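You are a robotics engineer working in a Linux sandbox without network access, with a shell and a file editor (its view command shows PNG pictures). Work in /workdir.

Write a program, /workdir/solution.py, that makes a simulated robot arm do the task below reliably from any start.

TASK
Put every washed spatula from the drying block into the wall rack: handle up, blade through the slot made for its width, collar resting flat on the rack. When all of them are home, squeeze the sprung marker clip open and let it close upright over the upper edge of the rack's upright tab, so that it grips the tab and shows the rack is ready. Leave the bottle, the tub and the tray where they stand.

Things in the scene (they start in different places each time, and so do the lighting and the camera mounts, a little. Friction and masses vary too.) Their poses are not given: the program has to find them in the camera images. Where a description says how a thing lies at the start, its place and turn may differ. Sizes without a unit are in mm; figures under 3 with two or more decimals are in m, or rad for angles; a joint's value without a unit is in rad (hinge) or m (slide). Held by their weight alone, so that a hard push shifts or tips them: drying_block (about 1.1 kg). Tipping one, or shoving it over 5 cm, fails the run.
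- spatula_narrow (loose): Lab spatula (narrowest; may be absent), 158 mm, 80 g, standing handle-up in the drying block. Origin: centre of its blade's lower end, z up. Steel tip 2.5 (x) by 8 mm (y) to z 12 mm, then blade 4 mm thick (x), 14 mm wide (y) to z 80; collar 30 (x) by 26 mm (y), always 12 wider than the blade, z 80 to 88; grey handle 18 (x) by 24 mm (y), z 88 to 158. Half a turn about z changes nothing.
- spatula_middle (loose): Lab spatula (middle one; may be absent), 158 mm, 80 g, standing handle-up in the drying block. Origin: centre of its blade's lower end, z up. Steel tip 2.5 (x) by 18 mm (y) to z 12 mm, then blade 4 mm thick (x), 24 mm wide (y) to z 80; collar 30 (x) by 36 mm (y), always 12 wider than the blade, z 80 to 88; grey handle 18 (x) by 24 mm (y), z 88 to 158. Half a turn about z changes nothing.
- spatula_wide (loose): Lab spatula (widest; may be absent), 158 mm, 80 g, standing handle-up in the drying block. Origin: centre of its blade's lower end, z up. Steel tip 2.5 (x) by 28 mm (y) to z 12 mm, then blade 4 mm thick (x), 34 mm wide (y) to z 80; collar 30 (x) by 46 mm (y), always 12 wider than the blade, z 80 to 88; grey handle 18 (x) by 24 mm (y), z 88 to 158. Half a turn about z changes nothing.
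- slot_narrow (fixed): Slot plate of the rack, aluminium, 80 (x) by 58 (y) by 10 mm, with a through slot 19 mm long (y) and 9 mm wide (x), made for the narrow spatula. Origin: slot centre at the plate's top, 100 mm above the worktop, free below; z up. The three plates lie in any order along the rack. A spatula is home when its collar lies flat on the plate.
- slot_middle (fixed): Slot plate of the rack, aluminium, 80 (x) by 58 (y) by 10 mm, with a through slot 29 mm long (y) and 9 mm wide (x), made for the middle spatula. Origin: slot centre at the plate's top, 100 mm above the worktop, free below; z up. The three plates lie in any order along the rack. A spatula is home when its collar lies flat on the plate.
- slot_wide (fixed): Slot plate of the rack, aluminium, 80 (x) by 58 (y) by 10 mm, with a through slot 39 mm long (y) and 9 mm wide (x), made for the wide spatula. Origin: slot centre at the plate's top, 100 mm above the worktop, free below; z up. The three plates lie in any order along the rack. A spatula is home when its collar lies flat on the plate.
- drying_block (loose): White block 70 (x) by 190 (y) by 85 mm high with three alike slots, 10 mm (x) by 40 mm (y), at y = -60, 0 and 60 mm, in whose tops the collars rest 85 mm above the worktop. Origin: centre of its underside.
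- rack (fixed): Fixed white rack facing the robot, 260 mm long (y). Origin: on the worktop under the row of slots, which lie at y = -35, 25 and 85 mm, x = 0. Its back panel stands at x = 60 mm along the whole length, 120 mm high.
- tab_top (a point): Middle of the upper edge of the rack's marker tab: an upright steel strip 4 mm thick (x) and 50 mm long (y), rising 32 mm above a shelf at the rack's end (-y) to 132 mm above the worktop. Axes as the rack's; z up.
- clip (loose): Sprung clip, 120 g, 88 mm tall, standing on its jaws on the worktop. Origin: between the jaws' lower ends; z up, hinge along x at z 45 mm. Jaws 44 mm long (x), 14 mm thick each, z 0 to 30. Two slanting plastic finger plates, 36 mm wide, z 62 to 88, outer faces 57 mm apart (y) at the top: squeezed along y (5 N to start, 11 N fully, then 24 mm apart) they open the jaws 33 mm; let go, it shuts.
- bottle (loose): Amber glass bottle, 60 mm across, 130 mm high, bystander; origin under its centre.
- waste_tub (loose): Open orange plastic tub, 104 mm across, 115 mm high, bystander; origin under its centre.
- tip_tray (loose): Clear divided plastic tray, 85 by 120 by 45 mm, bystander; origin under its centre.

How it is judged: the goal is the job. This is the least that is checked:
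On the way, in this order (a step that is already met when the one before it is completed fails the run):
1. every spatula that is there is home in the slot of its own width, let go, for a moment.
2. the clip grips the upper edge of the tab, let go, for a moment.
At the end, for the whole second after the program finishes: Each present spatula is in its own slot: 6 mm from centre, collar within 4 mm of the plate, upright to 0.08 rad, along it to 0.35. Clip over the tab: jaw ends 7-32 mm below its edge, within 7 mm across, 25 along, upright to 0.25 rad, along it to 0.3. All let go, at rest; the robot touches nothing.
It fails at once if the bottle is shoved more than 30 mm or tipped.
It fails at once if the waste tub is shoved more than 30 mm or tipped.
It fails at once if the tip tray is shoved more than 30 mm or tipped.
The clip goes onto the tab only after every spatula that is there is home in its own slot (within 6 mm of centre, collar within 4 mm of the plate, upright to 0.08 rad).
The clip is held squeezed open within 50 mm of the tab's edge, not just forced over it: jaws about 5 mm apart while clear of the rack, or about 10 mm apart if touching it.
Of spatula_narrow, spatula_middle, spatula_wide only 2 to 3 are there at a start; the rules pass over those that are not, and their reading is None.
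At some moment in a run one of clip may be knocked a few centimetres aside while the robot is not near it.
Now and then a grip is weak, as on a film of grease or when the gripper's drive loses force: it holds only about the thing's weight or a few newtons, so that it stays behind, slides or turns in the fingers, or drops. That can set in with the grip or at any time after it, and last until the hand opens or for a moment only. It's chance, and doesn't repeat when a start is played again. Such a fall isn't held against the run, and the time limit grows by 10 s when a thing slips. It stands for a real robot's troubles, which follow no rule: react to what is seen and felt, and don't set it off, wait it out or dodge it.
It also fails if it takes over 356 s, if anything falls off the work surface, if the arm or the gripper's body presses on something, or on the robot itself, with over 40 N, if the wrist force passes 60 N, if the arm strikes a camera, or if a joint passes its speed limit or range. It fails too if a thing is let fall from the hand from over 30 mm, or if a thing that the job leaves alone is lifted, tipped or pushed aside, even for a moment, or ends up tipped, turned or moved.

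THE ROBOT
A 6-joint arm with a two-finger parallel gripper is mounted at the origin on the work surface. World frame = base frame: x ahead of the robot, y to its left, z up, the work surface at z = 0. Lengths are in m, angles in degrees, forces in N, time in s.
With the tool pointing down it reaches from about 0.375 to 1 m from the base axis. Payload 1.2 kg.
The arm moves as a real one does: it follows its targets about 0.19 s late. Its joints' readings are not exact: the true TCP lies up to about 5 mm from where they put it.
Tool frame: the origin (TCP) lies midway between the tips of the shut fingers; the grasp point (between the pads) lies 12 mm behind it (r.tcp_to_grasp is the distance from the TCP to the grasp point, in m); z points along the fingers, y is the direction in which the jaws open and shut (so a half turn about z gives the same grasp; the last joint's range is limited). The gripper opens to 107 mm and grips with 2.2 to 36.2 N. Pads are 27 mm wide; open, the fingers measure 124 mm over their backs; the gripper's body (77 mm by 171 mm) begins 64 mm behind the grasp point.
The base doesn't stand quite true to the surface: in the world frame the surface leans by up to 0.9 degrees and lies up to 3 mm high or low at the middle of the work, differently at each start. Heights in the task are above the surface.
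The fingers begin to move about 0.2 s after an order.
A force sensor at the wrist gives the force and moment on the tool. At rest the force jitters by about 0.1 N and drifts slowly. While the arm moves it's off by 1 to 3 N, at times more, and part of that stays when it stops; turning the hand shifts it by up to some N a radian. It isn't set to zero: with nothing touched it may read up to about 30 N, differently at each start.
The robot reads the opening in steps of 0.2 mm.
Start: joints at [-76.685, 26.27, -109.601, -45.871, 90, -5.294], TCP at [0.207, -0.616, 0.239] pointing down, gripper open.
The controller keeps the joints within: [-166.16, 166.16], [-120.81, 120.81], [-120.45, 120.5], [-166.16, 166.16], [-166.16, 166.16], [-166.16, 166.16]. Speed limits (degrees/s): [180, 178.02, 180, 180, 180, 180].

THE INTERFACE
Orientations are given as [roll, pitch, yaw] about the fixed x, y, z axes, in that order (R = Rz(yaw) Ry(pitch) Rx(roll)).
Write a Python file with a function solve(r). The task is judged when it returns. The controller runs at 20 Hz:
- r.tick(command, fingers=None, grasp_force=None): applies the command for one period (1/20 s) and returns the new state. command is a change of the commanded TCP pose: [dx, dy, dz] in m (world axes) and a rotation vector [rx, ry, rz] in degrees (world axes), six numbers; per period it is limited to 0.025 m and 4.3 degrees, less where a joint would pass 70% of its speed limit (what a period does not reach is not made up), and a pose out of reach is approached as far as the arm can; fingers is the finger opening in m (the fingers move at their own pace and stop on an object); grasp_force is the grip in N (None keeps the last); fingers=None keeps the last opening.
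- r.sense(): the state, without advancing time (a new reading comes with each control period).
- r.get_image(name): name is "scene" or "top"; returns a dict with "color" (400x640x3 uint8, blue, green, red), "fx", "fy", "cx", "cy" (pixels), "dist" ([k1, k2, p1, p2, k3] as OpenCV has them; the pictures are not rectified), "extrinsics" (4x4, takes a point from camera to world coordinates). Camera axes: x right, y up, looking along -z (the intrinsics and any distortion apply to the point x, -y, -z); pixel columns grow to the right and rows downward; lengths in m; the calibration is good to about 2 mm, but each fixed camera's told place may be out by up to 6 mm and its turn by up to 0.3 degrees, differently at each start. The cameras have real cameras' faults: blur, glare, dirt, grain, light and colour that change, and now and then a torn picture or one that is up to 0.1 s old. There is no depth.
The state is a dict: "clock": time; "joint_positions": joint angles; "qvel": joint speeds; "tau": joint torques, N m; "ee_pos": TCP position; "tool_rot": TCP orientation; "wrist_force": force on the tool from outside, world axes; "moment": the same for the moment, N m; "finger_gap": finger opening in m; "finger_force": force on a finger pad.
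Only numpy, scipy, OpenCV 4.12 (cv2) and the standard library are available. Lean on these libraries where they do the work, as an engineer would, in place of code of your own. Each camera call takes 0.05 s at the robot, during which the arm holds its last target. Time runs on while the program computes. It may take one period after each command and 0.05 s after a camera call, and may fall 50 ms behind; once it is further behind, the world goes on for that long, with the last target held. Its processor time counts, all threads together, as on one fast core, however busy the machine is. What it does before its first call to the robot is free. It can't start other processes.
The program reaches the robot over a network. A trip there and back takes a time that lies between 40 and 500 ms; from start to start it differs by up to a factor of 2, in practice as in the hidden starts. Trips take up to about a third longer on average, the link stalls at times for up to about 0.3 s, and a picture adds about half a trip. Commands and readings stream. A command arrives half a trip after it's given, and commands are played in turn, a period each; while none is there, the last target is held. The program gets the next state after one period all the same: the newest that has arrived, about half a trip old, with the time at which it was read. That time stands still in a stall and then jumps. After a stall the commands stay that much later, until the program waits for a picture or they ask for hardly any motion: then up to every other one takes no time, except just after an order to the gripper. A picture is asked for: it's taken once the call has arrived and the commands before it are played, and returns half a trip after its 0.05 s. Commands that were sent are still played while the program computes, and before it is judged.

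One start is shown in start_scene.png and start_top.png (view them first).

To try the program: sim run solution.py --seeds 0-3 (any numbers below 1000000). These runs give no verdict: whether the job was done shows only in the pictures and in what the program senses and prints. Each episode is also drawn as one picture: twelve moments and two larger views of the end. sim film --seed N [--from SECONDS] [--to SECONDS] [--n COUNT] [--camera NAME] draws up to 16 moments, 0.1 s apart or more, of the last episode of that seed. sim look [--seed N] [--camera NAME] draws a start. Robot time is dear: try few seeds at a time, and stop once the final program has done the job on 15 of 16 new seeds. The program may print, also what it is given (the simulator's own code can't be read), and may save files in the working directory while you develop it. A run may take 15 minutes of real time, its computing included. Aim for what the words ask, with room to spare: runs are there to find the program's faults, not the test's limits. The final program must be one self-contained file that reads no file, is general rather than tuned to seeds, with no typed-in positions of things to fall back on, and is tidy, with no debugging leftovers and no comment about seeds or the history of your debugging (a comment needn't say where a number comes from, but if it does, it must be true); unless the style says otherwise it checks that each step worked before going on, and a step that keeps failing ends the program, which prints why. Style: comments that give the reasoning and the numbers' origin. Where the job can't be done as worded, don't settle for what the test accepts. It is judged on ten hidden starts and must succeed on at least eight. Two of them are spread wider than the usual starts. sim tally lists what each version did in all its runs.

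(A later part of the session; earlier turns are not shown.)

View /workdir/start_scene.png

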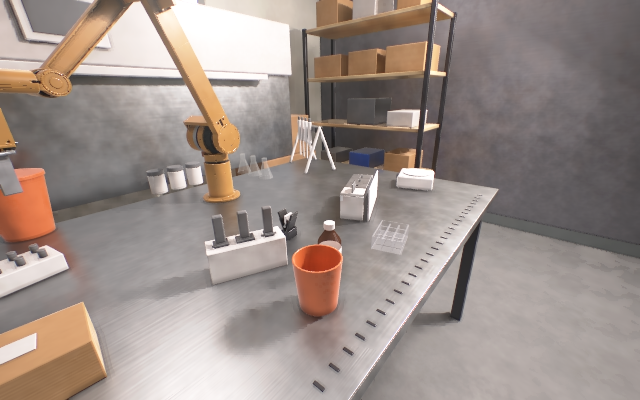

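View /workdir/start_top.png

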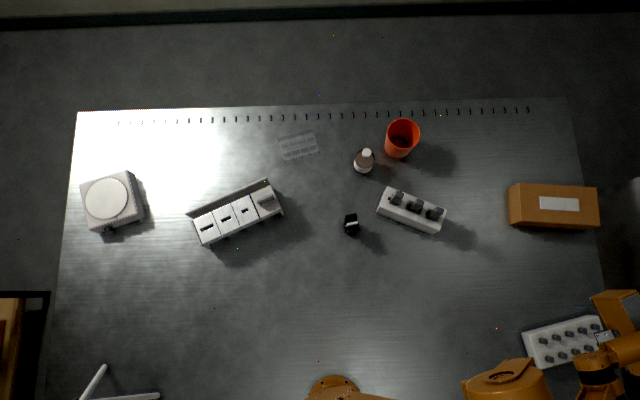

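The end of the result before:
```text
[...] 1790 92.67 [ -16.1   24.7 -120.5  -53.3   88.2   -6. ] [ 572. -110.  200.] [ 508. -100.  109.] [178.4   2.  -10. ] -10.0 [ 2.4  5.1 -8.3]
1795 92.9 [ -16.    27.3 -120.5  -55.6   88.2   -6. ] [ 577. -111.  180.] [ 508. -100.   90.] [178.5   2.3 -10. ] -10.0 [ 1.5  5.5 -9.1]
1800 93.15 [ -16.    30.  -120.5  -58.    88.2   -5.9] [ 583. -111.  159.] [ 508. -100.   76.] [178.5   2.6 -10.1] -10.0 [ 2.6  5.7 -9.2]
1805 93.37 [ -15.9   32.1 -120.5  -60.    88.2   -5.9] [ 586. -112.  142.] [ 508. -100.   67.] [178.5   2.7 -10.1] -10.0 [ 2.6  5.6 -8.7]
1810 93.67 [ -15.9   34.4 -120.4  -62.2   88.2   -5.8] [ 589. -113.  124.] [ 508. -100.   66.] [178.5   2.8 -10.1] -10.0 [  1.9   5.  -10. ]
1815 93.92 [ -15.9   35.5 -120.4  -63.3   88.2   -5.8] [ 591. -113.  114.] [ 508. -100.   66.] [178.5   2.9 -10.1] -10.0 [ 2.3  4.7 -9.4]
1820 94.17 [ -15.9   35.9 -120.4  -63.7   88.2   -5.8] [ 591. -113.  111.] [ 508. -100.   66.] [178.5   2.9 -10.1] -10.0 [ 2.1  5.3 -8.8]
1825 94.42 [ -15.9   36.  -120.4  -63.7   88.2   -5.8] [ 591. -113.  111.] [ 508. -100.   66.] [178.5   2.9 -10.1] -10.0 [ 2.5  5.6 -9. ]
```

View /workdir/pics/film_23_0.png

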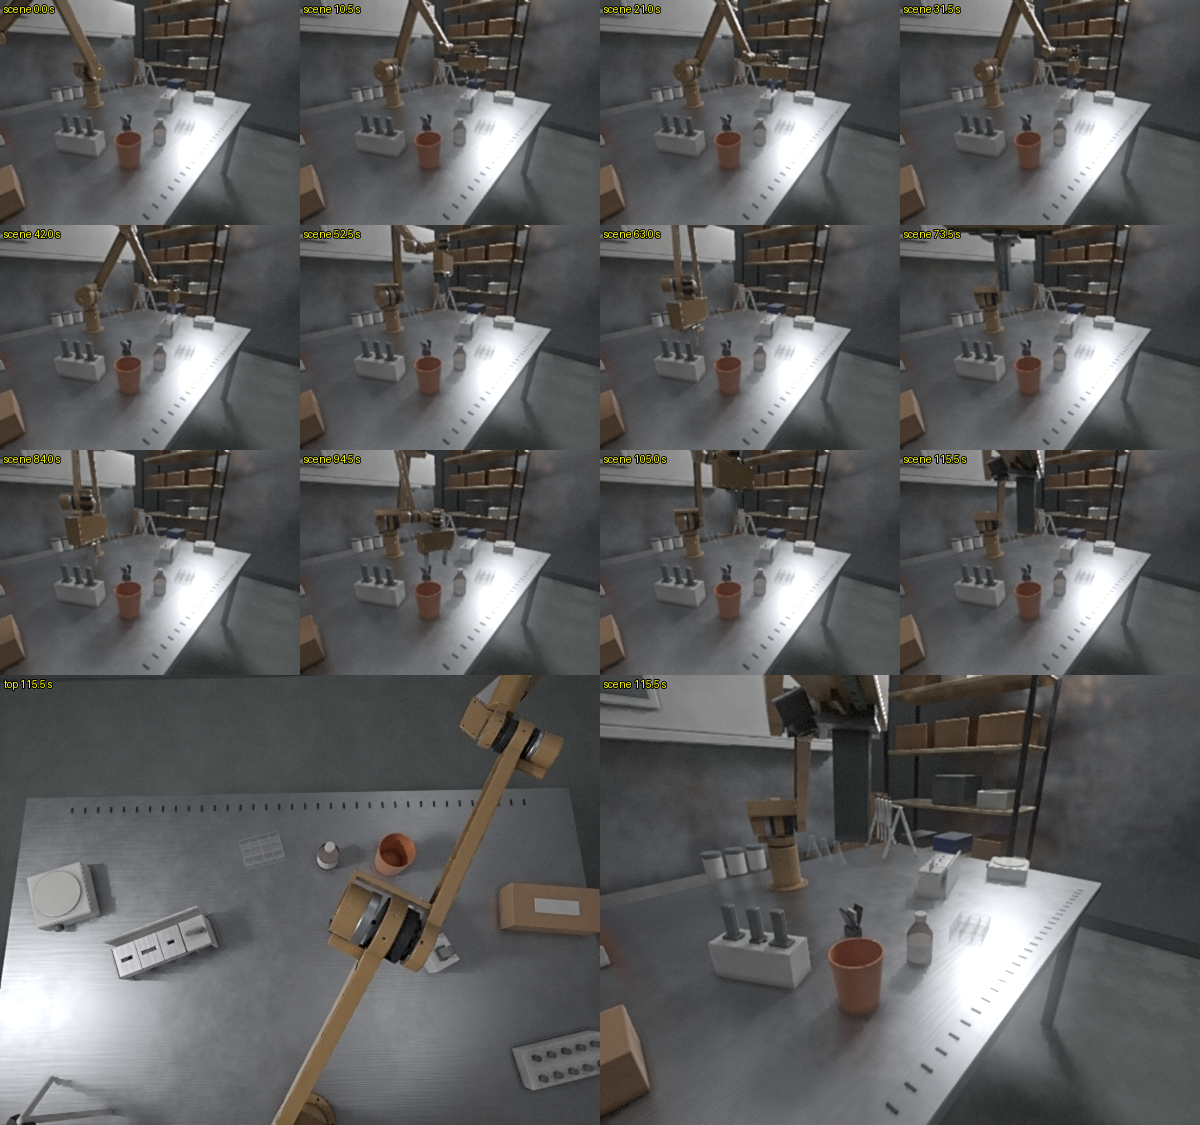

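```bash
cd /workdir; cat > kin.py <<'E'
import pickle,numpy as np
from scipy.spatial.transform import Rotation as Rot
from scipy.optimize import least_squares
np.set_printoptions(suppress=True,linewidth=200,precision=5)
L,M,I=pickle.load(open('e1.pkl','rb'))
Q=np.radians([s['joint_positions'] for s in L]); P=np.array([s['ee_pos'] for s in L]); R=Rot.from_euler('xyz',[s['tool_rot'] for s in L],degrees=True)
def r(ax,a): return Rot.from_euler(ax,a)
import itertools
for s5 in (1,-1):
    def frames(Q):
        R1=r('z',Q[:,0]); R2=R1*r('y',Q[:,1]); R3=R2*r('y',-Q[:,2]); R4=R3*r('y',Q[:,3]); R5=R4*r('z',s5*(Q[:,4]-np.pi/2)); R6=R5*r('x',Q[:,5])
        return R1,R2,R3,R4,R5,R6
    F=frames(Q); D=(F[5].inv()*R); print(s5,D.mean().as_matrix().round(3),np.degrees((D*D.mean().inv()).magnitude()).max())
    # pos = d1 z + R1*(a,b,0) + R2*(.,0,.) + R3*(.,0,.)+R4*(.,0,.)+R5*(x,0,0)
    cols=[np.tile([0,0,1.],(len(Q),1)),F[0].apply([1,0,0]),F[0].apply([0,1,0]),F[1].apply([0,0,1]),F[1].apply([1,0,0]),F[2].apply([0,0,1]),F[2].apply([1,0,0]),F[3].apply([0,0,1]),F[4].apply([1,0,0]),F[5].apply([0,1,0]),F[5].apply([0,0,1])]
    A=np.stack([c.ravel() for c in cols],1); x=np.linalg.lstsq(A,P.ravel(),rcond=None)[0]; print(x,np.abs(A@x-P.ravel()).max(),np.std(A@x-P.ravel()))
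E
python3 kin.py
```

```text
1 [[ 0. -0.  1.]
 [ 0. -1. -0.]
 [ 1.  0.  0.]] 7.007884748847451e-14
[0.26358 0.      0.05996 0.5184  0.      0.37915 0.      0.15379 0.21779 0.      0.     ] 1.2212453270876722e-15 3.648274055565914e-16
-1 [[ 0.022 -0.031  0.999]
 [-0.    -1.    -0.031]
 [ 1.     0.    -0.022]] 4.7977395354036645
[ 0.10525 -0.00353  0.0586   0.51473  0.00205  0.37882 -0.00011  0.15857  0.05543 -0.00507 -0.0053 ] 0.007465306782220821 0.0015499061827255374
```

```bash
cd /workdir; cat > e2.py <<'E'
import numpy as np, pickle, cv2
from scipy.spatial.transform import Rotation as Rot
def ro(ax,a): return Rot.from_euler(ax,a)
H,LAT,L1,L2,L3,L4=.26358,.05996,.5184,.37915,.15379,.21779
TOOL=Rot.from_matrix([[0,0,1],[0,-1,0],[1,0,0]])
def fk(q):
    a=np.cumsum([q[1],-q[2],q[3]]); L=np.array([L1,L2,L3])
    R=ro('z',q[0])*ro('y',a[2])*ro('z',q[4]-np.pi/2)*ro('x',q[5])*TOOL
    return ro('z',q[0]).apply([L@np.sin(a),LAT,H+L@np.cos(a)])+R.apply([0,0,L4]),R
def ik(p,R):
    w=p-R.apply([0,0,L4]); rr=np.sqrt(w[0]**2+w[1]**2-LAT**2); q1=np.arctan2(w[1],w[0])-np.arctan2(LAT,rr)
    M=ro('z',-q1)*R*TOOL.inv(); t=M.apply([1,0,0])
    q5=-np.arccos(-t[1]); a=np.arctan2(t[2],-t[0])%(2*np.pi)
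    q6=(ro('z',np.pi/2-q5)*ro('y',-a)*M).as_rotvec()[0]
    x,z=rr-L3*np.sin(a),w[2]-H-L3*np.cos(a)
    e=np.arccos((x*x+z*z-L1**2-L2**2)/(2*L1*L2)); q2=np.arctan2(x,z)-np.arctan2(L2*np.sin(e),L1+L2*np.cos(e))
    return np.array([q1,q2,-e,a-q2-e,q5,q6])
def down(yaw,lean=0): return ro('z',yaw)*ro('y',-lean)*ro('x',np.pi)
class A:
    def __init__(s,r):
        s.r=r; s.s=r.sense(); s.p=s.s['ee_pos'].copy(); s.R=Rot.from_euler('xyz',s.s['tool_rot'],degrees=True); s.log=[]; s.marks=[]; s.im={}
    def tick(s,p=None,R=None,**k):
        p=s.p if p is None else p; R=s.R if R is None else R
        s.s=s.r.tick(np.r_[p-s.p,(R*s.R.inv()).as_rotvec(degrees=True)],**k); s.p=np.array(p); s.R=R
        s.log.append(dict(s.s,cmd=s.p.copy(),rot=R.as_euler('xyz',degrees=True)))
    def wait(s,t,**k):
        for i in range(int(t*20)): s.tick(**k); k={}
    def sync(s):
        s.wait(1.2); s.mark('presync'); s.p,s.R=fk(s.q())
    def q(s): return np.radians(np.mean([x['joint_positions'] for x in s.log[-4:]],0))
    def jm(s,q0,q1):
        P=[fk(q0+(q1-q0)*u) for u in np.linspace(0,1,21)]
        m=max(max(np.linalg.norm(a[0]-b[0])/.4,(a[1]*b[1].inv()).magnitude()/1.3) for a,b in zip(P,P[1:]))*20
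        n=int(max(m*1.5,.4)*20)
        for i in range(1,n+1):
            u=i/n; u=u*u*(3-2*u); s.tick(*fk(q0+(q1-q0)*u))
    def go(s,p,R):
        q=ik(np.array(p),R); print('go',np.degrees(q).round(1)); assert abs(q[3])<2.85 and abs(q[5])<2.85; s.jm(ik(s.p,s.R),q)
    def move(s,p,R=None,v=.25,w=50):
        R=s.R if R is None else R; p0,R0=s.p,s.R; rv=(R*R0.inv()).as_rotvec(); p=np.array(p)
        n=int(max(np.linalg.norm(p-p0)/v*1.5,np.degrees(np.linalg.norm(rv))/w*1.5,.3)*20)
        for i in range(1,n+1):
            u=i/n; u=u*u*(3-2*u); s.tick(p0+(p-p0)*u,Rot.from_rotvec(rv*u)*R0)
    def mark(s,n,pic=False):
        s.marks.append((n,len(s.log))); q=s.s
        print(n,len(s.log),round(q['clock'],1),'err',np.round((q['ee_pos']-s.p)*1e3,2),'p',s.p.round(4),'F',q['wrist_force'].round(2),'gap',round(q['finger_gap']*1e3,1),round(q['finger_force'],1),q['joint_positions'].round())
        if pic: s.im[n]=[s.r.get_image(c) for c in('scene','top')]
    def touch(s,v,lim,dist):
        s.wait(1); f0=s.s['wrist_force'][2]
        for i in range(int(dist/v*20)):
            s.tick(s.p-[0,0,v/20])
            if s.s['wrist_force'][2]-f0>lim: break
        s.wait(1)
def at(p,x,y,z): return np.array([p[0]+x*np.cos(p[2])-y*np.sin(p[2]),p[1]+x*np.sin(p[2])+y*np.cos(p[2]),z])
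def solve(r):
    np.set_printoptions(suppress=True,linewidth=200)
    rk,bk,ck=pickle.load(open('coarse.pkl','rb'))[0]
    a=A(r); le=np.radians(15)
    try:
        a.wait(.5); a.mark('start'); q=a.q()
        q1=np.radians([-65,20,-95,65,12,0]); q2=np.radians([-65,20,-95,65,-12,0]); q3=np.radians([-55,25,-100,140,-90,0])
        a.jm(q,q1); a.jm(q1,q2); a.jm(q2,q3); a.sync(); a.mark('flipped',1)
        a.go(at(rk,0,-.1,.2),down(rk[2]+np.pi/2)); a.wait(1.5,fingers=.05,grasp_force=3); a.mark('above')
        a.move(at(rk,0,-.1,.118),v=.05); a.wait(1.5); a.mark('tab',1)
        a.wait(2.5,fingers=0); a.mark('closed')
        a.wait(1.5,fingers=.05); a.move(at(rk,.008,-.1,.118)); a.wait(1); a.mark('off8'); a.wait(2.5,fingers=0); a.mark('closed8')
        a.wait(1.5,fingers=.05); a.move(at(rk,-.008,-.1,.118)); a.wait(1); a.mark('off-8'); a.wait(2.5,fingers=0); a.mark('closed-8')
        a.wait(1.5,fingers=.09); a.move(at(rk,0,-.1,.16)); a.move(a.p,down(rk[2],le)); a.move(at(rk,0,-.1,.118),v=.05);a.wait(1); a.mark('y'); a.wait(2.5,fingers=0); a.mark('closedy')
        a.wait(1.5,fingers=.09); a.move(at(rk,0,-.1,.16)); a.wait(1.5,fingers=0); a.move(at(rk,-.022,.025,.16)); a.move(at(rk,-.022,.025,.118)); a.mark('probe')
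        a.touch(.004,3,.03); a.mark('touched'); a.move(a.p+[0,0,.004]); a.wait(1); a.mark('off'); a.move(a.p+[0,0,.15])
        a.wait(.1,fingers=.05); a.go(at(bk,0,.06,.25),down(bk[2],le)); a.move(at(bk,0,.06,.18),v=.1);a.wait(.5); a.mark('pre',1); a.touch(.02,3,.065); a.mark('spat',1)
        a.wait(2.5,fingers=0,grasp_force=3); a.mark('soft'); a.wait(1.5,fingers=0,grasp_force=30); a.mark('hard')
        p=a.p.copy(); a.move(p+[0,0,.11],v=.06); a.wait(1); a.mark('lifted',1); a.move(p+[0,0,.16])
        a.go([.62,-.36,.3],down(-.5,le)); a.wait(1); a.mark('show',1); a.go([.55,-.32,.3],down(-.5+np.pi/2)); a.wait(1); a.mark('show2',1)
        a.go(p+[0,0,.16],down(bk[2],le)); a.move(p+[0,0,.095]); a.touch(.01,4,.096); a.mark('back'); a.wait(1,fingers=.05); a.move(p+[0,0,.15])
        a.go(at(ck,0,0,.22),down(ck[2])); a.wait(.1,fingers=.095); a.move(at(ck,0,0,.066),v=.1); a.wait(1); a.mark('clip',1)
        a.wait(2.5,fingers=0,grasp_force=3); a.mark('soft'); a.wait(2.5,fingers=0,grasp_force=20); a.mark('hardc',1)
        a.move(a.p+[0,0,.2],v=.1); a.wait(1); a.mark('clipup'); a.go([.53,-.3,.28],down(-.5)); a.wait(1); a.mark('showc',1);a.move(a.p,down(-.5+np.pi/2)); a.wait(1); a.mark('showc2',1)
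    finally:
        pickle.dump((a.log,a.marks,a.im),open('e2.pkl','wb'))
if __name__=='__main__':
    for q in ([-55,25,-100,140,-90,0],[20,45,-70,130,-70,100]):
        print(np.degrees(ik(*fk(np.radians(q)))),fk(np.radians(q))[0],fk(np.radians(q))[1].as_euler('xyz',degrees=True))
    q0=np.array([-76.685, 26.27, -109.601, -45.871, 90, -5.294]);q1=np.array([-65,20,-95,65,12,0]);q2=np.array([-65,20,-95,65,-12,0]);q3=np.array([-55,25,-100,140,-90,0])
    for a,b in((q0,q1),(q2,q3)):
        for u in np.linspace(0,1,8): print(fk(np.radians(a+(b-a)*u))[0].round(3))
E
python3 e2.py
```

```text
[-5.50000000e+01  2.50000000e+01 -1.00000000e+02  1.40000000e+02
 -9.00000000e+01 -2.42784232e-16] [ 0.27593353 -0.28953685  0.28557353] [180.   5. 125.]
[ 20.  45. -70. 130. -70. 100.] [0.62262986 0.21115776 0.21943296] [151.10577752  13.40774538  92.05374214]
[ 0.207 -0.616  0.239]
[ 0.173 -0.577  0.231]
[ 0.138 -0.54   0.244]
[ 0.106 -0.51   0.273]
[ 0.08  -0.491  0.313]
[ 0.063 -0.485  0.358]
[ 0.058 -0.488  0.401]
[ 0.062 -0.496  0.437]
[ 0.101 -0.578  0.437]
[ 0.13  -0.577  0.411]
[ 0.162 -0.563  0.378]
[ 0.193 -0.534  0.342]
[ 0.22  -0.488  0.31 ]
[ 0.243 -0.429  0.286]
[ 0.261 -0.361  0.277]
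[ 0.276 -0.29   0.286]
```

```bash
cd /workdir; sed -i "s/\*ro('y',-lean)\*ro('x',np.pi)/*ro('y',np.pi-lean)/; s/q1=np.radians(\[-65,20,-95,65,12,0\]); q2=np.radians(\[-65,20,-95,65,-12,0\]); q3=np.radians(\[-55,25,-100,140,-90,0\])/q1=np.radians([-55,15,-90,65,12,0]); q2=np.radians([-55,15,-90,65,-12,0]); q3=np.radians([-55,25,-95,145,-90,0])/" e2.py; sim run e2.py --seeds 0
```

```text
seed 0: stopped at 70.38 s: the program stopped with an error, or used up its computing time (70.38 s)
  peaks (forces smoothed over 0.04 s; joint_speed as a share of its limit): {'wrist_N': 11.15, 'joint_speed': 0.36}
  printed:
    Traceback (most recent call last):
      File "/workdir/e2.py", line 74, in solve
        a.go([.62,-.36,.3],down(-.5,le)); a.wait(1); a.mark('show',1); a.go([.55,-.32,.3],down(-.5+np.pi/2)); a.wait(1); a.mark('show2',1)
        ~~~~^^^^^^^^^^^^^^^^^^^^^^^^^^^^
      File "/workdir/e2.py", line 38, in go
        q=ik(np.array(p),R); print('go',np.degrees(q).round(1)); assert abs(q[3])<2.85 and abs(q[5])<2.85; s.jm(ik(s.p,s.R),q)
                                                                        ^^^^^^^^^^^^^^^^^^^^^^^^^^^^^^^^^
    AssertionError
    start 10 0.4 err [ 0.01  0.01 -0.02] p [ 0.2073 -0.6157  0.2379] F [ 2.97  5.59 -9.3 ] gap 106.7 0.0 [ -77.   26. -110.  -46.   90.   -5.]
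    presync 142 7.0 err [ 0.08 -0.31  0.64] p [ 0.2861 -0.3041  0.3135] F [ 2.93  4.62 -9.39] gap 106.7 0.0 [-55.  25. -95. 145. -90.  -0.]
    flipped 142 7.0 err [-0.  0. -0.] p [ 0.2862 -0.3044  0.3141] F [ 2.93  4.62 -9.39] gap 106.7 0.0 [-55.  25. -95. 145. -90.  -0.]
    go [ 23.7  49.7 -68.8 151.5 -90.  -86.3]
    above 238 12.5 err [-0.01  0.01 -0.01] p [0.5022 0.286  0.2   ] F [ 3.01  5.74 -9.29] gap 49.9 0.0 [ 24.  50. -69. 151. -90. -86.]
    tab 317 16.4 err [-0.02  0.   -0.02] p [0.5022 0.286  0.118 ] F [ 2.7   5.46 -9.29] gap 49.9 0.0 [ 24.  55. -72. 143. -90. -86.]
    closed 367 19.6 err [-1.62 -0.6  -0.03] p [0.5022 0.286  0.118 ] F [-2.6   2.78 -7.69] gap 21.7 3.0 [ 24.  55. -72. 144. -90. -86.]
    off8 423 22.4 err [-0.03  0.02 -0.  ] p [0.5097 0.2888 0.118 ] F [ 2.83  6.1  -9.03] gap 49.9 0.0 [ 24.  56. -70. 144. -90. -86.]
    closed8 473 24.9 err [-1.26 -0.43 -0.05] p [0.5097 0.2888 0.118 ] F [-2.98  4.05 -9.9 ] gap 38.5 3.0 [ 24.  56. -70. 145. -90. -86.]
    off-8 529 27.7 err [ 0.02  0.01 -0.05] p [0.4947 0.2833 0.118 ] F [ 2.84  5.74 -9.33] gap 49.9 0.0 [ 24.  54. -73. 142. -90. -86.]
    closed-8 579 30.1 err [-1.53 -0.55  0.01] p [0.4947 0.2833 0.118 ] F [-2.43  2.87 -8.39] gap 5.9 3.0 [ 24.  54. -74. 143. -90. -86.]
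    y 714 36.9 err [0.   0.02 0.05] p [0.5022 0.286  0.118 ] F [ 3.33  5.23 -8.91] gap 89.9 0.0 [ 24.  47. -84. 124. -89.   4.]
    closedy 764 39.4 err [ 0.57 -1.38 -0.14] p [0.5022 0.286  0.118 ] F [ 5.41 -0.52 -8.31] gap 58.5 3.0 [ 24.  47. -84. 124. -89.   4.]
    probe 851 43.8 err [ 5.27 -8.71 42.29] p [0.4388 0.396  0.118 ] F [ 3.26  4.94 -7.78] gap 0.5 0.0 [ 37.  46. -79. 131. -86.  16.]
    touched 944 48.4 err [0.02 0.02 1.86] p [0.4388 0.396  0.1074] F [2.07 4.44 2.1 ] gap 0.5 5.5 [ 38.  49. -80. 126. -85.  17.]
    off 970 49.7 err [-0.07  0.02 -0.08] p [0.4388 0.396  0.1114] F [ 3.4   5.06 -9.36] gap 0.5 0.0 [ 38.  49. -80. 126. -85.  17.]
    go [-33.2  44.9 -65.9 145.9 -82.8  28. ]
    pre 1078 55.1 err [-0.01  0.    1.26] p [ 0.537  -0.3118  0.18  ] F [ 2.92  4.08 -9.  ] gap 49.9 0.0 [-33.  48. -70. 138. -83.  28.]
    spat 1183 61.0 err [-0.01  0.    0.01] p [ 0.537  -0.3118  0.115 ] F [ 2.98  4.52 -9.18] gap 49.9 0.0 [-33.  52. -73. 131. -83.  28.]
    soft 1233 64.1 err [-0.64 -0.29  0.04] p [ 0.537  -0.3118  0.115 ] F [-0.07  2.61 -7.4 ] gap 24.5 3.0 [-33.  52. -73. 132. -83.  28.]
    hard 1263 65.6 err [-0.54 -0.11 -0.11] p [ 0.537  -0.3118  0.115 ] F [ 0.76  3.51 -8.37] gap 24.0 29.8 [-33.  52. -73. 132. -83.  28.]
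    lifted 1338 69.3 err [-0.01  0.01 -0.03] p [ 0.537  -0.3118  0.225 ] F [ 2.58  4.84 -9.84] gap 24.0 29.7 [-33.  46. -68. 143. -83.  28.]
    go [-35.5  55.5 -35.5 164.  -91.8  -6.6]
seed 0 drawn, picture: /workdir/pics/film_24_0.png
1 run
```

```bash
cd /workdir; cat > plot.py <<'E'
import numpy as np,cv2
def plot(series,name,marks=(),x0=0,W=1900,Hh=190):
    out=[]
    for title,Y in series:
        Y=np.array(Y,float).reshape(len(Y),-1); im=np.full((Hh,W,3),255,np.uint8); lo,hi=Y.min(),Y.max()+1e-9
        X=np.linspace(0,W-1,len(Y))
        for n,i in marks:
            if 0<=i-x0<len(Y): x=int(X[i-x0]); cv2.line(im,(x,0),(x,Hh),(200,200,200)); cv2.putText(im,n,(x,Hh-4),0,.4,(0,0,0))
        for k in range(Y.shape[1]):
            cv2.polylines(im,[np.c_[X,(Hh-10)-(Y[:,k]-lo)/(hi-lo)*(Hh-25)].astype(np.int32)],False,[(0,0,255),(0,160,0),(255,0,0),(0,0,0)][k%4])
        cv2.putText(im,'%s [%.3f, %.3f]'%(title,lo,hi),(5,12),0,.5,(0,0,0)); im[-1]=0; out.append(im)
    cv2.imwrite(name,np.vstack(out))
E
python3 - <<'E'
import pickle,numpy as np,cv2
from plot import plot
np.set_printoptions(suppress=True,linewidth=200,precision=2)
L,M,I=pickle.load(open('e2.pkl','rb'))
g=lambda k:np.array([s[k] for s in L])
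F=g('wrist_force')-g('wrist_force')[5]; Mo=g('moment')-g('moment')[5]
plot([('Fx',F[:,0].clip(-3,3)),('Fy',F[:,1].clip(-3,3)),('Fz',F[:,2].clip(-3,3)),('M',Mo.clip(-.3,.3)),('gap',g('finger_gap')),('ff',g('finger_force')),('pos',g('ee_pos'))],'v0.png',M)
for i in list(range(317,345))+list(range(905,935)): s=L[i]; print(i,round(s['clock'],2),(s['ee_pos']*1e3).round(2),(s['cmd']*1e3).round(2),F[i],Mo[i],round(s['finger_gap']*1e3,1),round(s['finger_force'],2))
ims=[np.hstack([cv2.resize(I[k][0]['color'][60:300,120:440],None,fx=2,fy=2,interpolation=2) for k in ks]) for ks in (('flipped','tab','pre'),('spat','lifted','lifted'))]
ims.append(np.hstack([I[k][1]['color'] for k in('flipped','tab','lifted')]))
cv2.imwrite('v1.png',np.vstack(ims))
E
```

View /workdir/v0.png

View /workdir/v1.png

```text
317 17.11 [502.2  286.03 117.99] [502.2  286.03 118.  ] [-0.14  0.08  0.16] [-0.01 -0.   -0.  ] 49.9 0.0
318 17.13 [502.2  286.03 117.99] [502.2  286.03 118.  ] [-0.04  0.01  0.04] [-0.01  0.   -0.01] 49.9 0.0
319 17.23 [502.19 286.02 117.99] [502.2  286.03 118.  ] [-0.03 -0.19  0.03] [-0.01  0.01  0.  ] 49.9 0.0
320 17.25 [502.21 286.03 118.  ] [502.2  286.03 118.  ] [-0.49  0.17 -0.02] [-0.02  0.01 -0.  ] 49.9 0.0
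321 17.3 [502.19 286.03 118.  ] [502.2  286.03 118.  ] [-0.22 -0.22 -0.01] [-0.    0.01 -0.  ] 49.9 0.0
322 17.37 [502.2  286.03 117.99] [502.2  286.03 118.  ] [-0.17  0.03 -0.06] [-0.01  0.   -0.01] 49.9 0.0
323 17.41 [502.2  286.03 118.  ] [502.2  286.03 118.  ] [ 0.17  0.08 -0.14] [-0.01  0.01 -0.01] 49.9 0.0
324 17.47 [502.2  286.04 118.  ] [502.2  286.03 118.  ] [-0.03 -0.24  0.08] [-0.01  0.01 -0.01] 47.7 0.0
325 17.52 [502.19 286.02 118.  ] [502.2  286.03 118.  ] [-0.18  0.07  0.09] [-0.01  0.01 -0.  ] 40.0 0.0
326 17.55 [502.2  286.03 117.98] [502.2  286.03 118.  ] [ 0.1   0.06 -0.11] [-0.01 -0.   -0.  ] 33.8 0.0
327 17.62 [501.68 285.85 118.03] [502.2  286.03 118.  ] [-4.51 -1.13 -2.3 ] [-0.4   0.98  0.04] 24.0 2.97
328 17.67 [500.78 285.51 117.97] [502.2  286.03 118.  ] [-6.34 -2.44  0.95] [-0.49  1.11  0.05] 22.0 3.05
329 17.71 [500.58 285.46 117.97] [502.2  286.03 118.  ] [-5.93 -2.84  1.11] [-0.52  1.06  0.05] 21.7 3.01
330 17.77 [500.59 285.43 117.97] [502.2  286.03 118.  ] [-5.31 -2.48  1.31] [-0.5   1.05  0.06] 21.7 3.0
331 17.81 [500.58 285.44 117.97] [502.2  286.03 118.  ] [-5.55 -2.44  1.1 ] [-0.5   1.06  0.05] 21.7 3.0
332 17.85 [500.57 285.45 117.96] [502.2  286.03 118.  ] [-5.62 -2.45  0.88] [-0.51  1.05  0.06] 21.7 3.0
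333 17.91 [500.59 285.44 117.96] [502.2  286.03 118.  ] [-5.66 -2.56  1.18] [-0.51  1.05  0.06] 21.7 3.0
334 17.94 [500.57 285.45 117.97] [502.2  286.03 118.  ] [-5.57 -2.68  1.25] [-0.51  1.05  0.06] 21.7 3.0
335 17.99 [500.57 285.45 117.97] [502.2  286.03 118.  ] [-5.45 -2.47  1.35] [-0.51  1.05  0.06] 21.7 3.0
336 18.07 [500.58 285.45 117.97] [502.2  286.03 118.  ] [-5.42 -2.57  1.36] [-0.51  1.05  0.05] 21.7 3.0
337 18.12 [500.59 285.44 117.97] [502.2  286.03 118.  ] [-5.54 -2.43  1.34] [-0.51  1.06  0.05] 21.7 3.0
338 18.18 [500.57 285.44 117.95] [502.2  286.03 118.  ] [-5.29 -2.49  1.15] [-0.51  1.05  0.06] 21.7 3.0
339 18.23 [500.58 285.45 117.97] [502.2  286.03 118.  ] [-5.52 -2.79  1.33] [-0.51  1.06  0.06] 21.7 3.0
340 18.27 [500.57 285.45 117.96] [502.2  286.03 118.  ] [-5.56 -2.38  1.12] [-0.51  1.05  0.05] 21.7 3.0
341 18.3 [500.57 285.44 117.97] [502.2  286.03 118.  ] [-5.22 -2.68  1.32] [-0.51  1.05  0.06] 21.7 3.0
342 18.35 [500.58 285.45 117.97] [502.2  286.03 118.  ] [-5.52 -2.58  1.13] [-0.51  1.06  0.06] 21.7 3.0
343 18.37 [500.58 285.44 117.97] [502.2  286.03 118.  ] [-5.65 -2.63  1.28] [-0.51  1.06  0.05] 21.7 3.0
344 18.38 [500.57 285.45 117.97] [502.2  286.03 118.  ] [-5.68 -2.38  1.34] [-0.51  1.05  0.06] 21.7 3.0
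905 46.52 [438.76 395.98 112.66] [438.78 395.97 111.  ] [ 0.55 -0.3  -0.24] [-0.02  0.16  0.01] 0.5 0.0
906 46.57 [438.77 395.98 112.49] [438.78 395.97 110.8 ] [ 0.23 -0.32  0.53] [-0.02  0.16  0.01] 0.5 0.0
907 46.62 [438.77 395.96 112.25] [438.78 395.97 110.6 ] [ 0.62 -1.07 -0.01] [-0.02  0.16  0.01] 0.5 0.0
908 46.67 [438.77 395.97 112.06] [438.78 395.97 110.4 ] [ 0.21 -0.14 -0.05] [-0.02  0.16  0.01] 0.5 0.0
909 46.71 [438.77 395.97 111.93] [438.78 395.97 110.2 ] [ 0.17 -0.2   0.54] [-0.02  0.16  0.01] 0.5 0.0
910 46.75 [438.77 395.97 111.76] [438.78 395.97 110.  ] [ 0.3  -0.4   0.13] [-0.03  0.15  0.01] 0.5 0.0
911 46.79 [438.77 395.98 111.58] [438.78 395.97 109.8 ] [ 0.35 -0.22  0.36] [-0.02  0.15  0.02] 0.5 0.0
912 46.87 [438.76 395.98 111.3 ] [438.78 395.97 109.6 ] [ 0.49 -0.16  0.  ] [-0.02  0.15  0.02] 0.5 0.0
913 46.92 [438.76 395.98 111.07] [438.78 395.97 109.4 ] [ 0.4  -0.23  0.32] [-0.02  0.15  0.01] 0.5 0.0
914 46.97 [438.77 395.97 110.88] [438.78 395.97 109.2 ] [ 0.37 -0.26  0.08] [-0.02  0.16  0.01] 0.5 0.0
915 47.02 [438.76 395.98 110.69] [438.78 395.97 109.  ] [ 0.12 -0.51  0.14] [-0.02  0.16  0.02] 0.5 0.0
916 47.08 [438.77 395.97 110.46] [438.78 395.97 108.8 ] [ 0.12 -0.68  0.47] [-0.02  0.16  0.01] 0.5 0.0
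917 47.1 [438.76 395.97 110.34] [438.78 395.97 108.6 ] [ 0.38 -0.27  0.49] [-0.01  0.16  0.02] 0.5 0.0
918 47.1 [438.76 395.97 110.34] [438.78 395.97 108.4 ] [ 0.38 -0.27  0.49] [-0.01  0.16  0.02] 0.5 0.0
919 47.19 [438.77 395.97 109.98] [438.78 395.97 108.2 ] [ 0.64 -0.25 -0.04] [-0.01  0.15  0.01] 0.5 0.0
920 47.27 [438.77 395.97 109.66] [438.78 395.97 108.  ] [ 0.29 -0.15  0.23] [-0.02  0.16  0.02] 0.5 0.0
921 47.33 [438.77 395.96 109.5 ] [438.78 395.97 107.8 ] [ 0.42 -0.03  1.46] [0.02 0.1  0.01] 0.5 0.72
922 47.38 [438.78 395.97 109.47] [438.78 395.97 107.6 ] [ 0.27 -0.05  2.94] [0.05 0.06 0.02] 0.5 1.28
923 47.42 [438.78 395.97 109.44] [438.78 395.97 107.4 ] [ 0.39 -0.37  3.47] [0.02 0.08 0.01] 0.5 1.52
924 47.47 [438.78 395.97 109.41] [438.78 395.97 107.4 ] [-0.16 -0.52  4.35] [0.02 0.08 0.01] 0.5 2.07
925 47.52 [438.78 396.   109.38] [438.78 395.97 107.4 ] [-0.07 -0.9   5.78] [0.03 0.06 0.01] 0.5 2.82
926 47.57 [438.77 395.97 109.34] [438.78 395.97 107.4 ] [-0.32 -0.36  7.27] [0.06 0.01 0.01] 0.5 3.5
927 47.62 [438.8  395.98 109.32] [438.78 395.97 107.4 ] [-0.36 -0.67  8.03] [ 0.05 -0.    0.01] 0.5 3.98
928 47.65 [438.76 395.98 109.3 ] [438.78 395.97 107.4 ] [-0.65 -0.77  8.69] [ 0.05 -0.    0.  ] 0.5 4.19
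929 47.7 [438.79 395.97 109.28] [438.78 395.97 107.4 ] [-0.64 -0.86  9.55] [ 0.05 -0.03  0.01] 0.5 4.65
930 47.75 [438.79 395.98 109.27] [438.78 395.97 107.4 ] [-0.56 -0.8  10.2 ] [ 0.05 -0.04  0.01] 0.5 5.0
931 47.82 [438.79 395.99 109.26] [438.78 395.97 107.4 ] [-0.69 -1.   10.69] [ 0.04 -0.03  0.01] 0.5 5.2
932 47.86 [438.8  395.99 109.26] [438.78 395.97 107.4 ] [-0.47 -0.85 10.82] [ 0.04 -0.03  0.01] 0.5 5.29
933 47.91 [438.79 395.99 109.26] [438.78 395.97 107.4 ] [-0.66 -1.08 10.95] [ 0.03 -0.03  0.  ] 0.5 5.38
934 47.96 [438.79 395.98 109.26] [438.78 395.97 107.4 ] [-0.62 -0.99 11.35] [ 0.03 -0.04  0.01] 0.5 5.46
```

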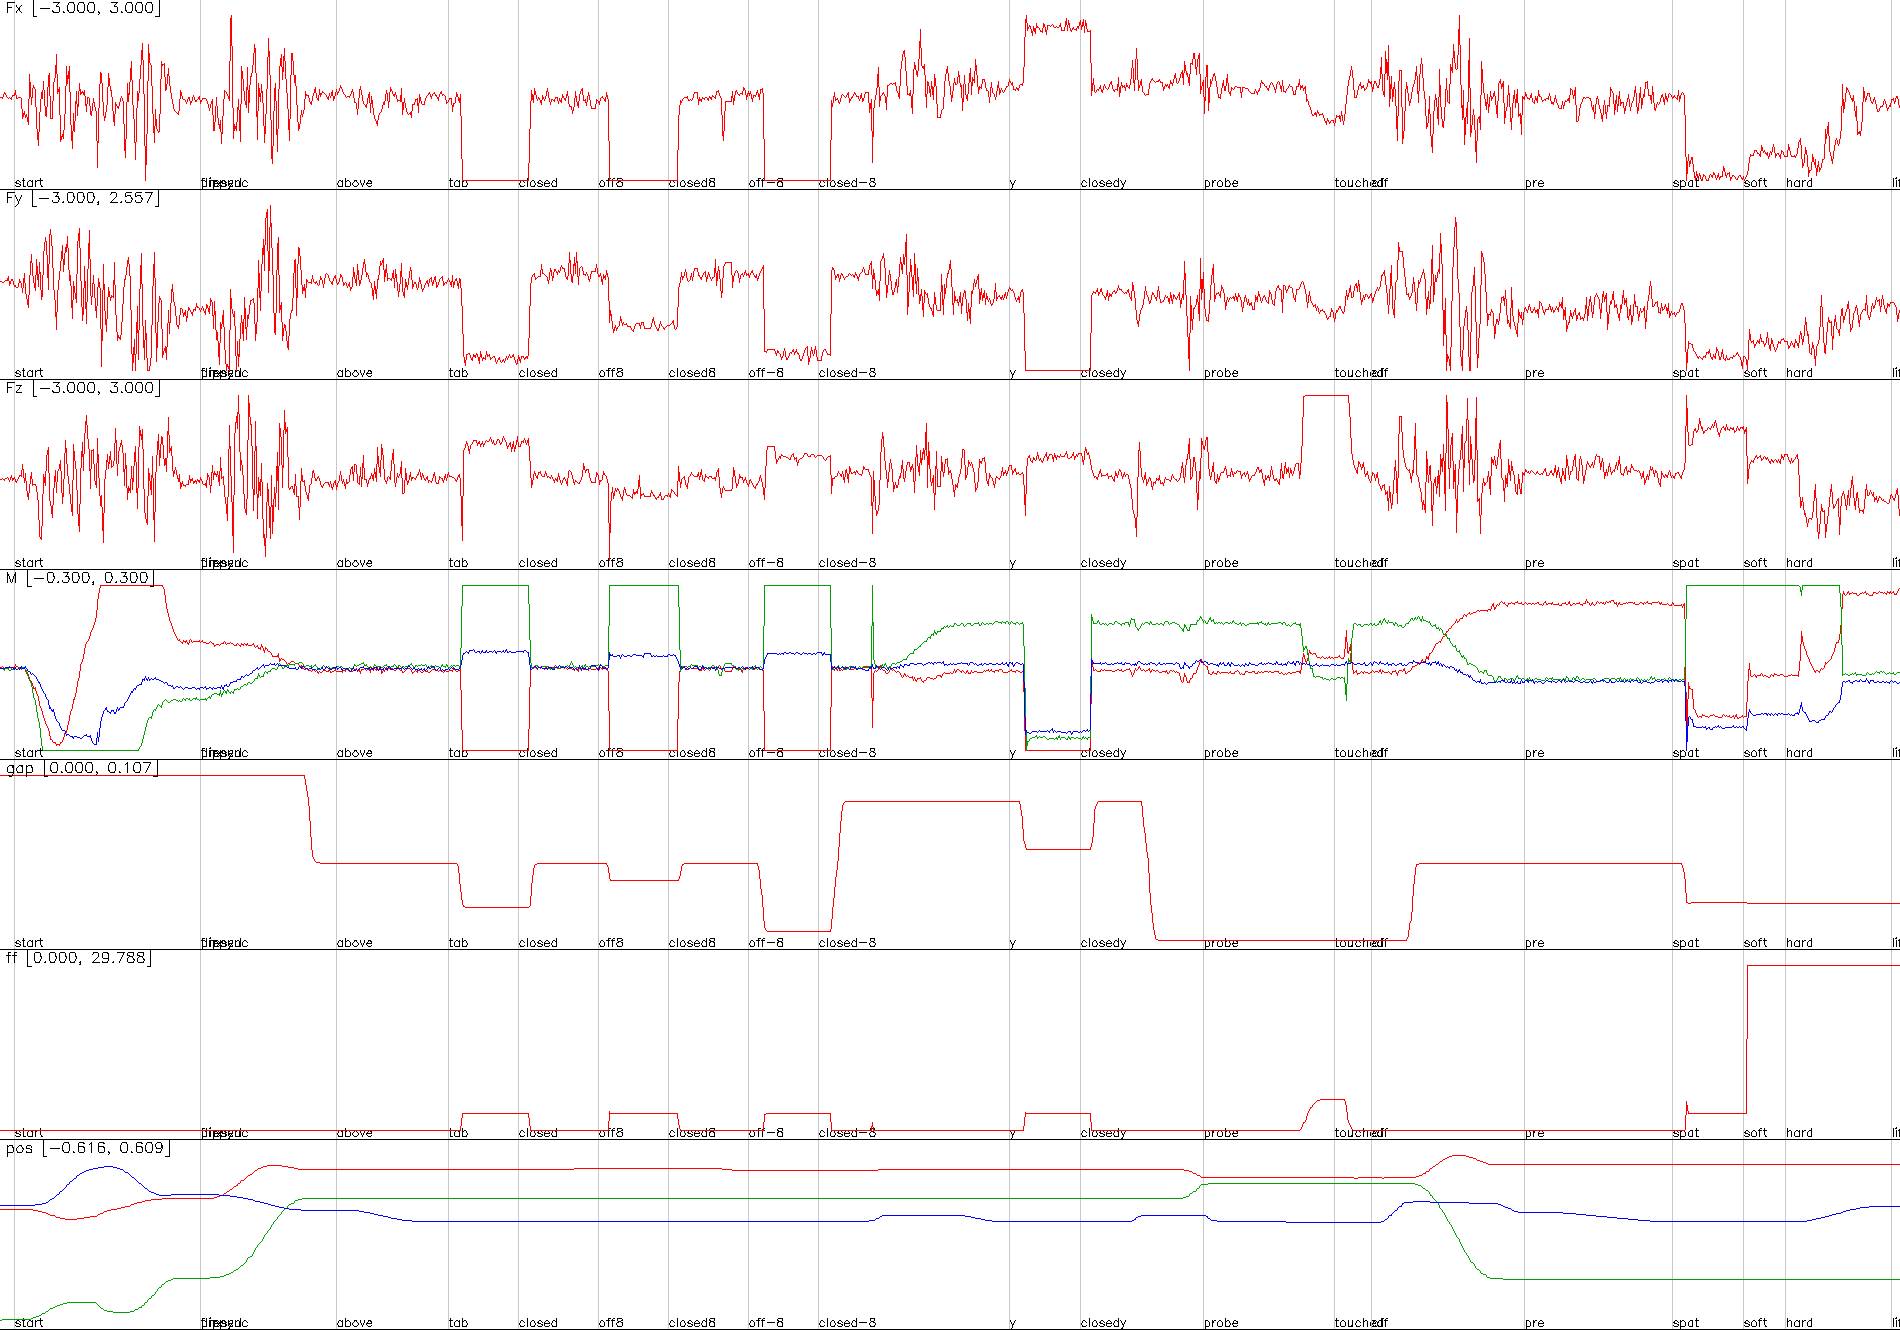

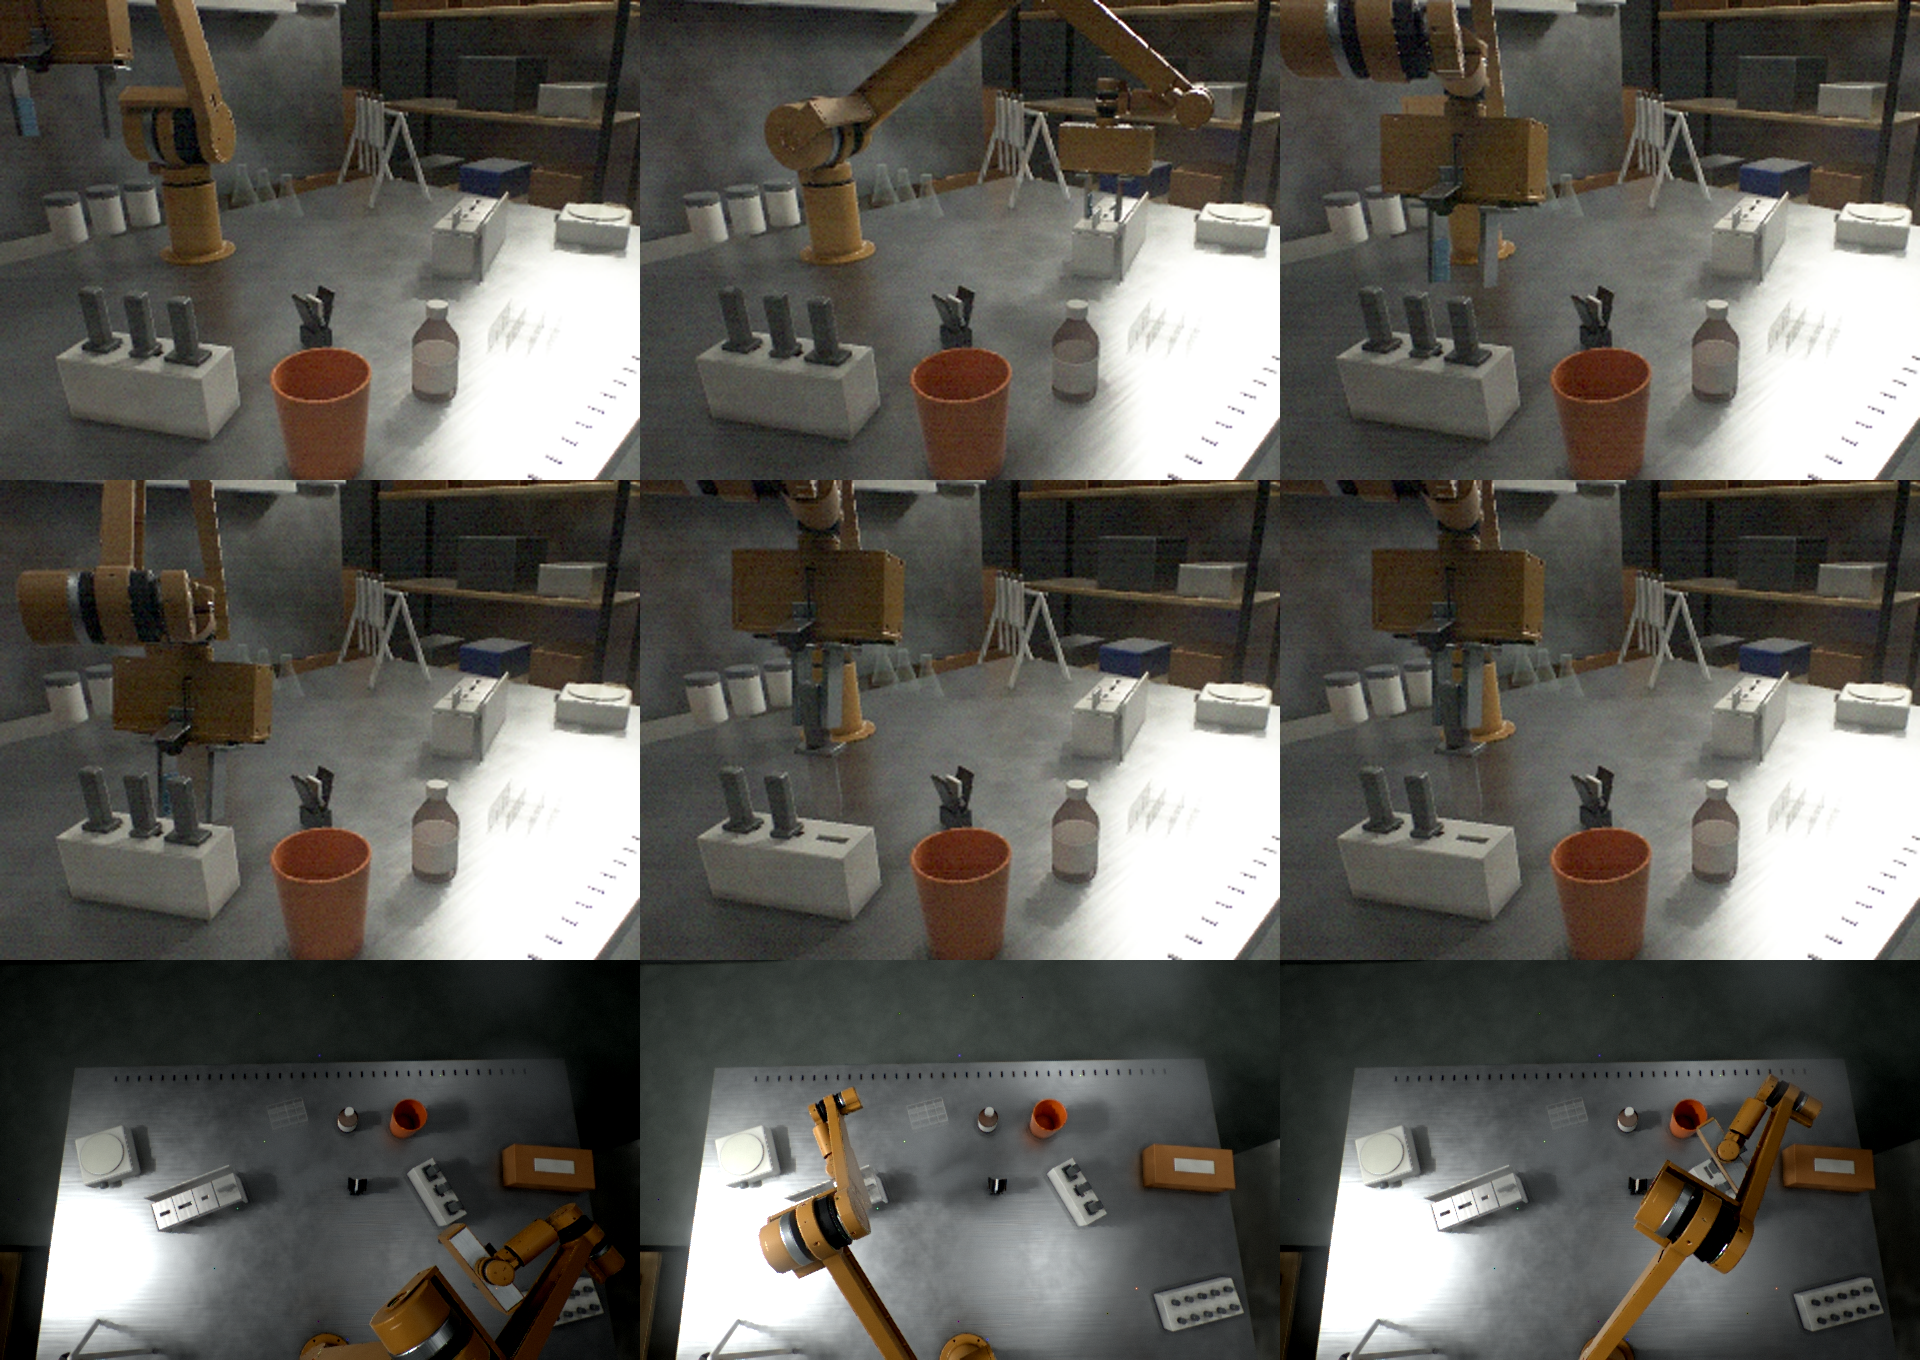

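```bash
cd /workdir; python3 - <<'E'
from dev import *
res=pickle.load(open('coarse.pkl','rb')); A=[]
for i in (0,2,6,8,9,10,12,14,16,17,18,11):
    d=load(i); c=d['scene'][0]; t=np.mean([x['color'] for x in d['scene']],0); k=res[i][2]
    u,v=proj(c,np.array([k[0],k[1],.045])).round().astype(int)
    a=t[v-24:v+24,u-18:u+18]; a=(255*(a/a.max())**.6).astype(np.uint8)
    A.append(cv2.putText(cv2.resize(a,None,fx=8.5,fy=8.5,interpolation=2),'%d %d'%(i,np.degrees(k[2])+42),(5,20),0,.7,(0,255,0),2))
cv2.imwrite('v0.png',np.vstack([np.hstack(A[:6]),np.hstack(A[6:])]))
E
```

View /workdir/v0.png

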